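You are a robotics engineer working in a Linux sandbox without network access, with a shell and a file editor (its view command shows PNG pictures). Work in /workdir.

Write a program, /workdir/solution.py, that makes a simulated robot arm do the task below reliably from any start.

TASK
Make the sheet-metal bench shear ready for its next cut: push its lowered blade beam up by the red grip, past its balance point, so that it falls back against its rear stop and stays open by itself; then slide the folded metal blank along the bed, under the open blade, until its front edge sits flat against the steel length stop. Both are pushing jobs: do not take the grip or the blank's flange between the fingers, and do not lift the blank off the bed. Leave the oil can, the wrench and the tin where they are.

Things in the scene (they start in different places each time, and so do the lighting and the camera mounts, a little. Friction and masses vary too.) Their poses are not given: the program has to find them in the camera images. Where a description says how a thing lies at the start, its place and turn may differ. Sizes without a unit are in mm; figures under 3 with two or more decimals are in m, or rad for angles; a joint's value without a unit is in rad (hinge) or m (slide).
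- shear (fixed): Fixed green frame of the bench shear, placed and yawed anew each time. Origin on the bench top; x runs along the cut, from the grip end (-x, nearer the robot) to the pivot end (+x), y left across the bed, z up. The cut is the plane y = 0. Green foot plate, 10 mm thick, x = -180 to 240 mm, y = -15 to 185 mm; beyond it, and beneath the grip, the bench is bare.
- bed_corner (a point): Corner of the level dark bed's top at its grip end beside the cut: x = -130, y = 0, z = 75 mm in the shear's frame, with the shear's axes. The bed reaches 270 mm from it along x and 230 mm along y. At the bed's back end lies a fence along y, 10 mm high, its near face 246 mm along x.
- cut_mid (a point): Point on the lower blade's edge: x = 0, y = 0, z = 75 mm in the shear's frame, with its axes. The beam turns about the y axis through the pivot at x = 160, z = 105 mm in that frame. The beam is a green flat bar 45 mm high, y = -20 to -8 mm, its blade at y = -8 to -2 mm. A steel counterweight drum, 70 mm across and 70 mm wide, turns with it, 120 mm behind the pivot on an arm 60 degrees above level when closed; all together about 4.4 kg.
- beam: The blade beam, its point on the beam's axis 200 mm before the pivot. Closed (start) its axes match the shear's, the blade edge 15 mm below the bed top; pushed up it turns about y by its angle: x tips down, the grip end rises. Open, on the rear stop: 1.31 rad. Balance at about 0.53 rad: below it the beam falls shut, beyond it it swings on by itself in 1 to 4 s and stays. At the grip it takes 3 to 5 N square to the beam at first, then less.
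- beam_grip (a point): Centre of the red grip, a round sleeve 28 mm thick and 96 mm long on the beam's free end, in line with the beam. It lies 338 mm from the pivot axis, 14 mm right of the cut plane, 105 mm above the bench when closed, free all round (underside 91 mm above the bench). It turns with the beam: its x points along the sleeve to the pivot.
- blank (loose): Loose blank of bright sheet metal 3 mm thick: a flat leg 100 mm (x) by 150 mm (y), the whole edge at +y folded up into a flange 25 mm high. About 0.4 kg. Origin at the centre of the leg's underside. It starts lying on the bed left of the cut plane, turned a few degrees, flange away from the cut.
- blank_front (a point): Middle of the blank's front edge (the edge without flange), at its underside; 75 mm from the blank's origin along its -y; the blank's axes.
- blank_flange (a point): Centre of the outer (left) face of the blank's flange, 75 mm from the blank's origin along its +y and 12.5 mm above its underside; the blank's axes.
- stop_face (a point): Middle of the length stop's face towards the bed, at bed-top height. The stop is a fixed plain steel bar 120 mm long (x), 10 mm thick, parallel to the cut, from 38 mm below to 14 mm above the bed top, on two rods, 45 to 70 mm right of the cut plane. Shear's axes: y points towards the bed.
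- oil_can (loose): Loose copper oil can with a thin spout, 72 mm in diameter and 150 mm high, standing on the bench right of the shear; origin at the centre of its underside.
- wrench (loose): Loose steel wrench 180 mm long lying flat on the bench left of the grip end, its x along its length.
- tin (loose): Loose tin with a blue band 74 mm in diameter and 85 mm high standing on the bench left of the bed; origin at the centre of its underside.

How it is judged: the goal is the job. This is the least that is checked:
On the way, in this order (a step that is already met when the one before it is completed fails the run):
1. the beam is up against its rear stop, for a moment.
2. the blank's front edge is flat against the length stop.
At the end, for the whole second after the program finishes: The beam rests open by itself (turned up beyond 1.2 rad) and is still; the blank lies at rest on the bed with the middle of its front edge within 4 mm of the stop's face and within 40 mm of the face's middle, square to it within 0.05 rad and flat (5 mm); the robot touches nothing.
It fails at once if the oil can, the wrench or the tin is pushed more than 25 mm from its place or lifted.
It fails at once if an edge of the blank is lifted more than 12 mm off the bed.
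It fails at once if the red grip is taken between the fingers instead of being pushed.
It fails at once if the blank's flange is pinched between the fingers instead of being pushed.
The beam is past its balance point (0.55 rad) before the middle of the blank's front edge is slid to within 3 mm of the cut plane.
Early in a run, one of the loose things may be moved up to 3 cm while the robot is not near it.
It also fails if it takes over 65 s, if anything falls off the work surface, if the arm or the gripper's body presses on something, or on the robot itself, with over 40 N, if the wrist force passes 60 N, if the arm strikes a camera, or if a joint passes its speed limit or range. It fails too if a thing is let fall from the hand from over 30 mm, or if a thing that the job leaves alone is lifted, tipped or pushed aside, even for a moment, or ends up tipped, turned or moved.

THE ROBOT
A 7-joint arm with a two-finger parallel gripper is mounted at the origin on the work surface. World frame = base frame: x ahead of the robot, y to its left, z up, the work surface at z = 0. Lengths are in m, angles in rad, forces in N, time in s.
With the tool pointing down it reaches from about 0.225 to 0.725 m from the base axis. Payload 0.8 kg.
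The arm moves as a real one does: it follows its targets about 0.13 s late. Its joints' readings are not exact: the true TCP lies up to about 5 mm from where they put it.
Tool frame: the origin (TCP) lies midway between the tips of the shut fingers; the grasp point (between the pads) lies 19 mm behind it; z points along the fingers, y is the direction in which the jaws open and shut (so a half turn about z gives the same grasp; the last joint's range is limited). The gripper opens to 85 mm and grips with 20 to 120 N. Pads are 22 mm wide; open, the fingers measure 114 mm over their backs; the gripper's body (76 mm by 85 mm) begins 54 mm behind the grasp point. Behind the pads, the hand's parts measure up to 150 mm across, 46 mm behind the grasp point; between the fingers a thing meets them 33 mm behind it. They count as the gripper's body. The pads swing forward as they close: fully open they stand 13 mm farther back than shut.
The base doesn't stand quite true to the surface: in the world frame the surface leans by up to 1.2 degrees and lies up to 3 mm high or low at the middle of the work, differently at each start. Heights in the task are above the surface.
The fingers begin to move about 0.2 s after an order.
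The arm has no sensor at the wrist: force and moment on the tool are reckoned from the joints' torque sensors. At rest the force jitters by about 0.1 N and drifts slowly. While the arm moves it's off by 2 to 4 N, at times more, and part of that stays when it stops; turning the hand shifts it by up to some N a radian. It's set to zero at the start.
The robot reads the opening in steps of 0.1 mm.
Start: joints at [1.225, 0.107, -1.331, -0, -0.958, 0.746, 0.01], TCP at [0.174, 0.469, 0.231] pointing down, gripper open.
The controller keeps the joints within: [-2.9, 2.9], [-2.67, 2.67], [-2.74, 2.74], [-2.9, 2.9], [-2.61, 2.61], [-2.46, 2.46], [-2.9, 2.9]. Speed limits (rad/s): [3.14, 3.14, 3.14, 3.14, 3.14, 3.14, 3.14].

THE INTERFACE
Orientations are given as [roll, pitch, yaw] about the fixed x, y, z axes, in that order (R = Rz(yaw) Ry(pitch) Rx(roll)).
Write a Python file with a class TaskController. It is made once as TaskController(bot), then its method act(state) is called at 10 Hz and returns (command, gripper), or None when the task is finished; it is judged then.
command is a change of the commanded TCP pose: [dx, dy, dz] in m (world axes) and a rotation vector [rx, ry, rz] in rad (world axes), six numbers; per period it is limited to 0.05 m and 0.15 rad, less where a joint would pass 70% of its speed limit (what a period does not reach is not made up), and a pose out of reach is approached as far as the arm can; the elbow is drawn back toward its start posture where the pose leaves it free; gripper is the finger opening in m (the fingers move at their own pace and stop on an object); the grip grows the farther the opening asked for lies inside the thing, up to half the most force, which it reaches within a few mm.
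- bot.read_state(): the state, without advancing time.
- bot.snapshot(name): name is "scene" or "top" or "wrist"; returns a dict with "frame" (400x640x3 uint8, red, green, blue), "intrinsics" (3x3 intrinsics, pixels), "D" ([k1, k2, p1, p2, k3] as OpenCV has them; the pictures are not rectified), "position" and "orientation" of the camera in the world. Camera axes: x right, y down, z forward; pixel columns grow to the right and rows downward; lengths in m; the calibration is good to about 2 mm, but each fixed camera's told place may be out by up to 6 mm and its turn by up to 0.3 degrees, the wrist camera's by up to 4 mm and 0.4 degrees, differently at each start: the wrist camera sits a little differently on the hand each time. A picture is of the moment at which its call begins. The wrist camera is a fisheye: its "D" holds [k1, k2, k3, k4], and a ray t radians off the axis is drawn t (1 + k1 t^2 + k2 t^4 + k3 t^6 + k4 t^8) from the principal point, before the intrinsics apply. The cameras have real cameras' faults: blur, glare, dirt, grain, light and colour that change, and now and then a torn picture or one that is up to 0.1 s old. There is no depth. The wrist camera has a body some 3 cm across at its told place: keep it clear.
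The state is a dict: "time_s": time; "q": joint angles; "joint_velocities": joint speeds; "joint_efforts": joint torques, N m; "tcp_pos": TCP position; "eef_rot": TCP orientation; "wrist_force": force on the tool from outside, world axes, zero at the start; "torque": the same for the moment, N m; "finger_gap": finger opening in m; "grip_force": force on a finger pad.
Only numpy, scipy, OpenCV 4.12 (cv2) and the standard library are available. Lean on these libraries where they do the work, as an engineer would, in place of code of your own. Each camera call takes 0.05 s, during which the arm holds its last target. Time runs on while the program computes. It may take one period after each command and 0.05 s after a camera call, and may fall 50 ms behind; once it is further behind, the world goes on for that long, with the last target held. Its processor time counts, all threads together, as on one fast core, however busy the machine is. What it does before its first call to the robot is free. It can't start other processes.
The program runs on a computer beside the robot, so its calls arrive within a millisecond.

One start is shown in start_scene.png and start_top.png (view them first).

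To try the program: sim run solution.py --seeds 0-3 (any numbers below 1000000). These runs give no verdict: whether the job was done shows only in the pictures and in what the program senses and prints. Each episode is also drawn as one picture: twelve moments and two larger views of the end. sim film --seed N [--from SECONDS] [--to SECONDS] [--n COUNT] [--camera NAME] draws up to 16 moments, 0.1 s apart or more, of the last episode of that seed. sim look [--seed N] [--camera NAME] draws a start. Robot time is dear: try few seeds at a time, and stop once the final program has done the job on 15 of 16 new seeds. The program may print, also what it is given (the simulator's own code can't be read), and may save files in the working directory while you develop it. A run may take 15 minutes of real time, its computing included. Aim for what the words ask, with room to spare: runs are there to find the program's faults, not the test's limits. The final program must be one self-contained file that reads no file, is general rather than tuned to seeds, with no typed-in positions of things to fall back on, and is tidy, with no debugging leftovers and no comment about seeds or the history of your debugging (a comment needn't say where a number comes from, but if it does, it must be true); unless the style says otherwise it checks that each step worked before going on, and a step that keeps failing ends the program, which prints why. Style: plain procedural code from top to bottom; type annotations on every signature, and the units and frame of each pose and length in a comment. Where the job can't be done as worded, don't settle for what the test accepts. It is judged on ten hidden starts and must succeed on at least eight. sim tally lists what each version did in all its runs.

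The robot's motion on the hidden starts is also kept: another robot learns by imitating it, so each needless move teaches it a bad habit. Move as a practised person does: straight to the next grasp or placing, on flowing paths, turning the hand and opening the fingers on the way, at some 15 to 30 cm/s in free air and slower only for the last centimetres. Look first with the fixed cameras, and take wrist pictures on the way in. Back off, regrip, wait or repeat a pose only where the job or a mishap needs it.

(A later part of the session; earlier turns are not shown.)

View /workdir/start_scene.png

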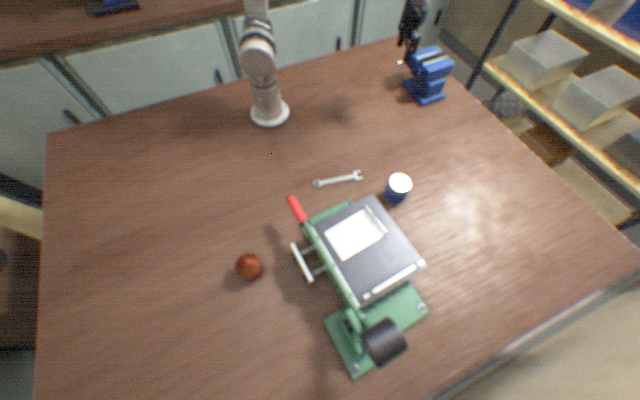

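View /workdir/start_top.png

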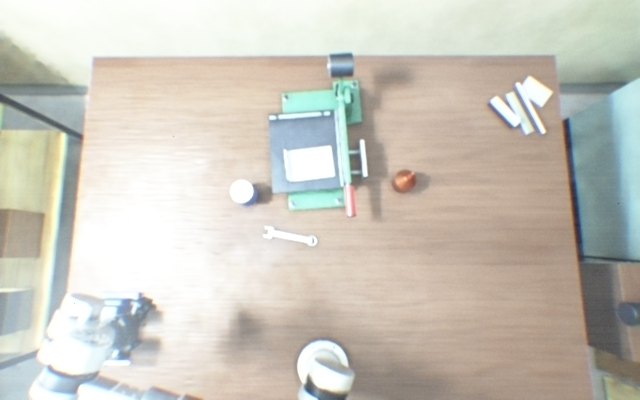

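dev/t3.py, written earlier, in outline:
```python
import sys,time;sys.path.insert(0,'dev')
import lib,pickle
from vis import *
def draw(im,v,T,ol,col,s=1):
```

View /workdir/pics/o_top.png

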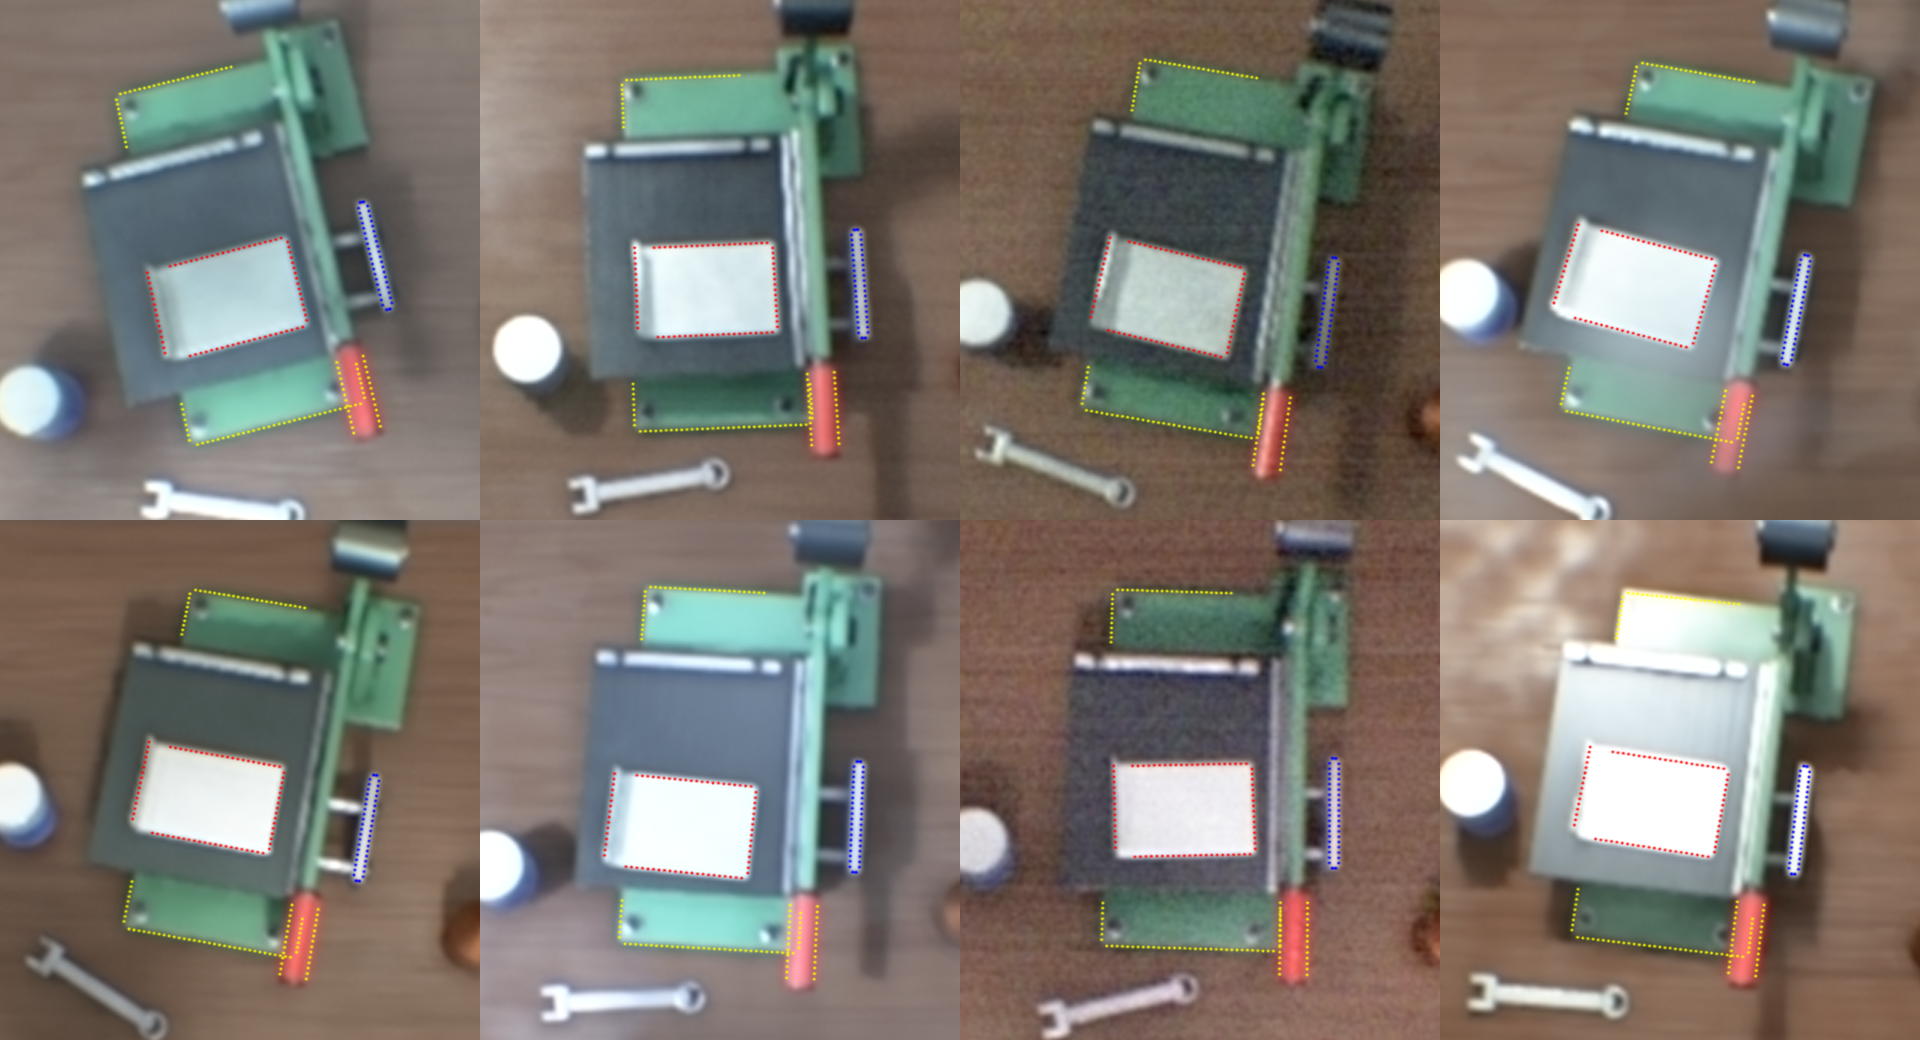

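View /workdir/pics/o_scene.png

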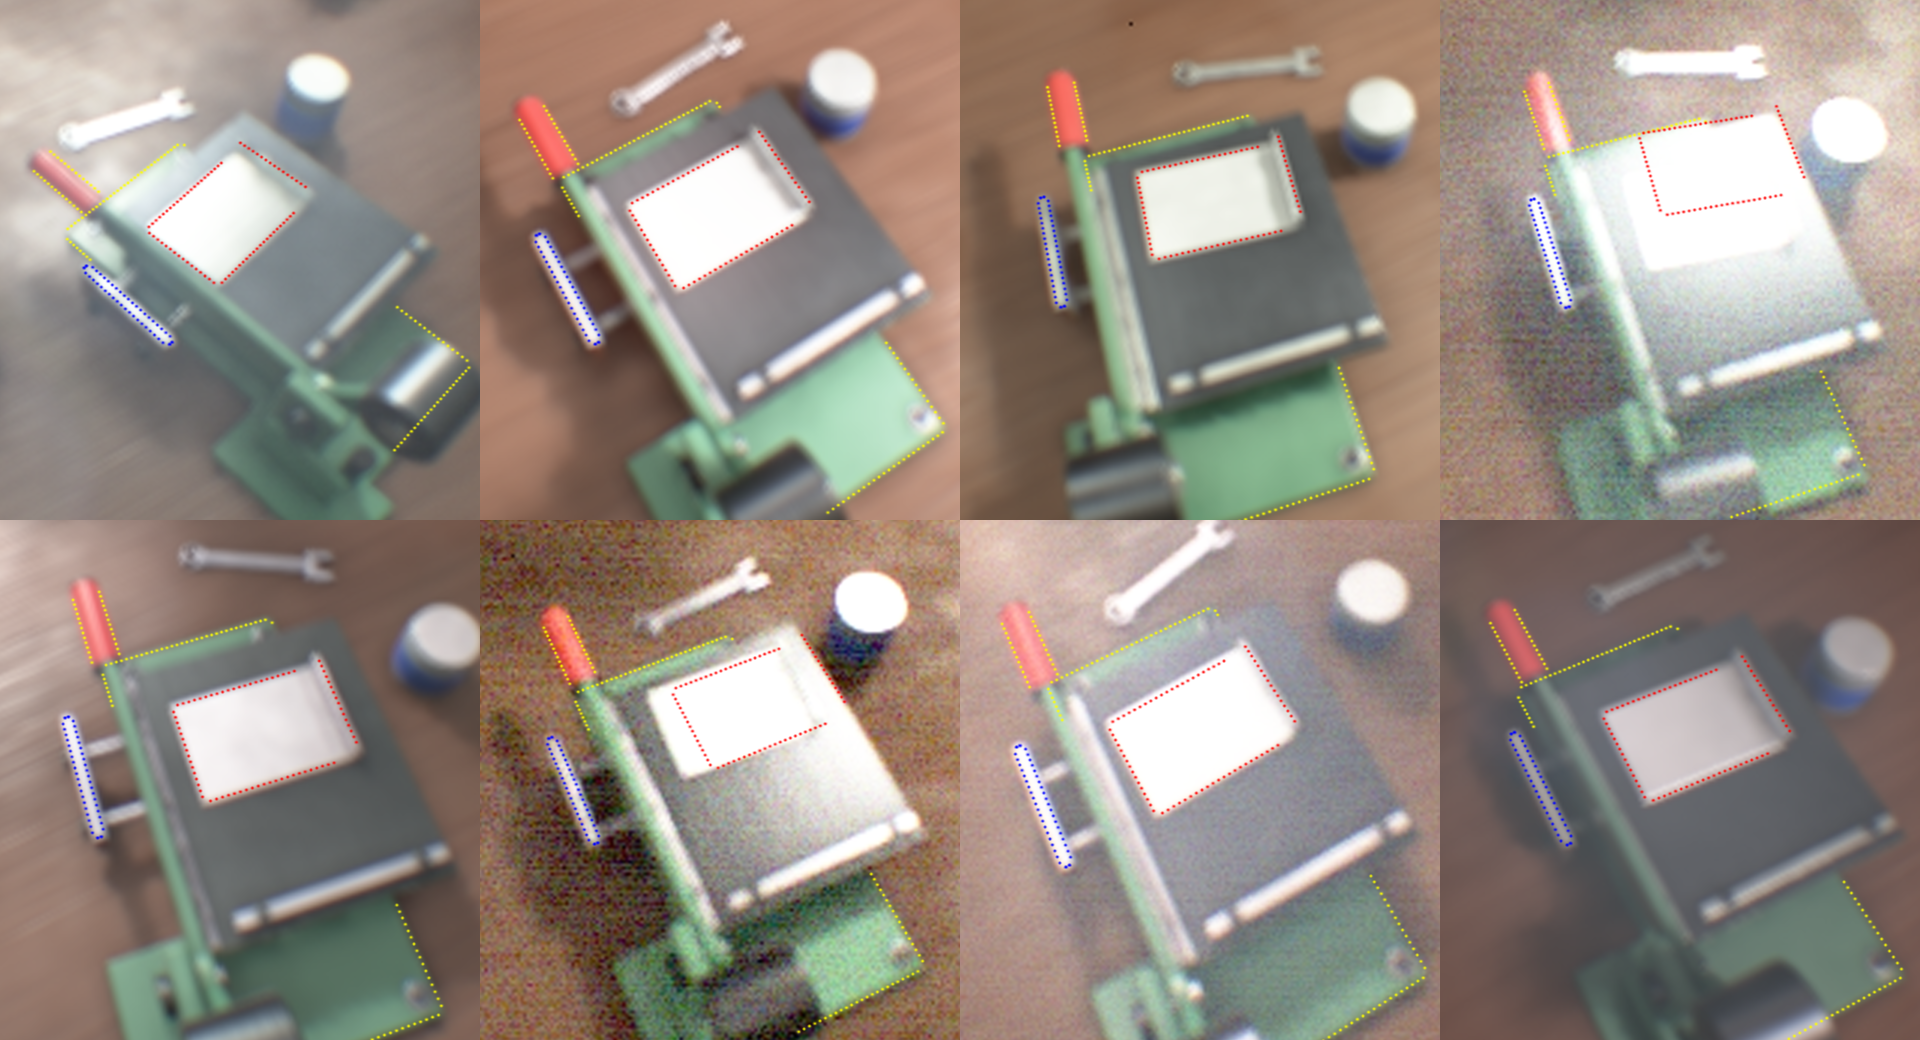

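```bash
cd /workdir; cat > dev/t4.py <<'E'
import sys;sys.path.insert(0,'dev')
from t3 import *
log,pics,p=pickle.load(open('data/ex1.pkl','rb'))
v=pickle.load(open(f'data/g4.pkl','rb'))['top'][0]
G,q=fit_outline(v,GREEN,shear_outline,pose((p[0],p[1],0),(0,0,p[2])),(.024,.024,.1),(.03,.03,.002,.005,.005,.2))
S=G@pose((.004,-.002,-.0025))
W=[v for n,s,v in pics if n=='wrist'];ims=[]
for i in (0,1,4,8):
    v=W[i];im=cv2.resize((255*(v['frame'][...,::-1]/255)**.6).astype(np.uint8),None,fx=1.6,fy=1.6,interpolation=cv2.INTER_CUBIC)
    draw(im,v,S,shear_outline,(0,255,255),1.6);ims.append(im)
cv2.imwrite('pics/e.png',np.vstack([np.hstack(ims[:2]),np.hstack(ims[2:])]))
E
python3 dev/t4.py
```

View /workdir/pics/e.png

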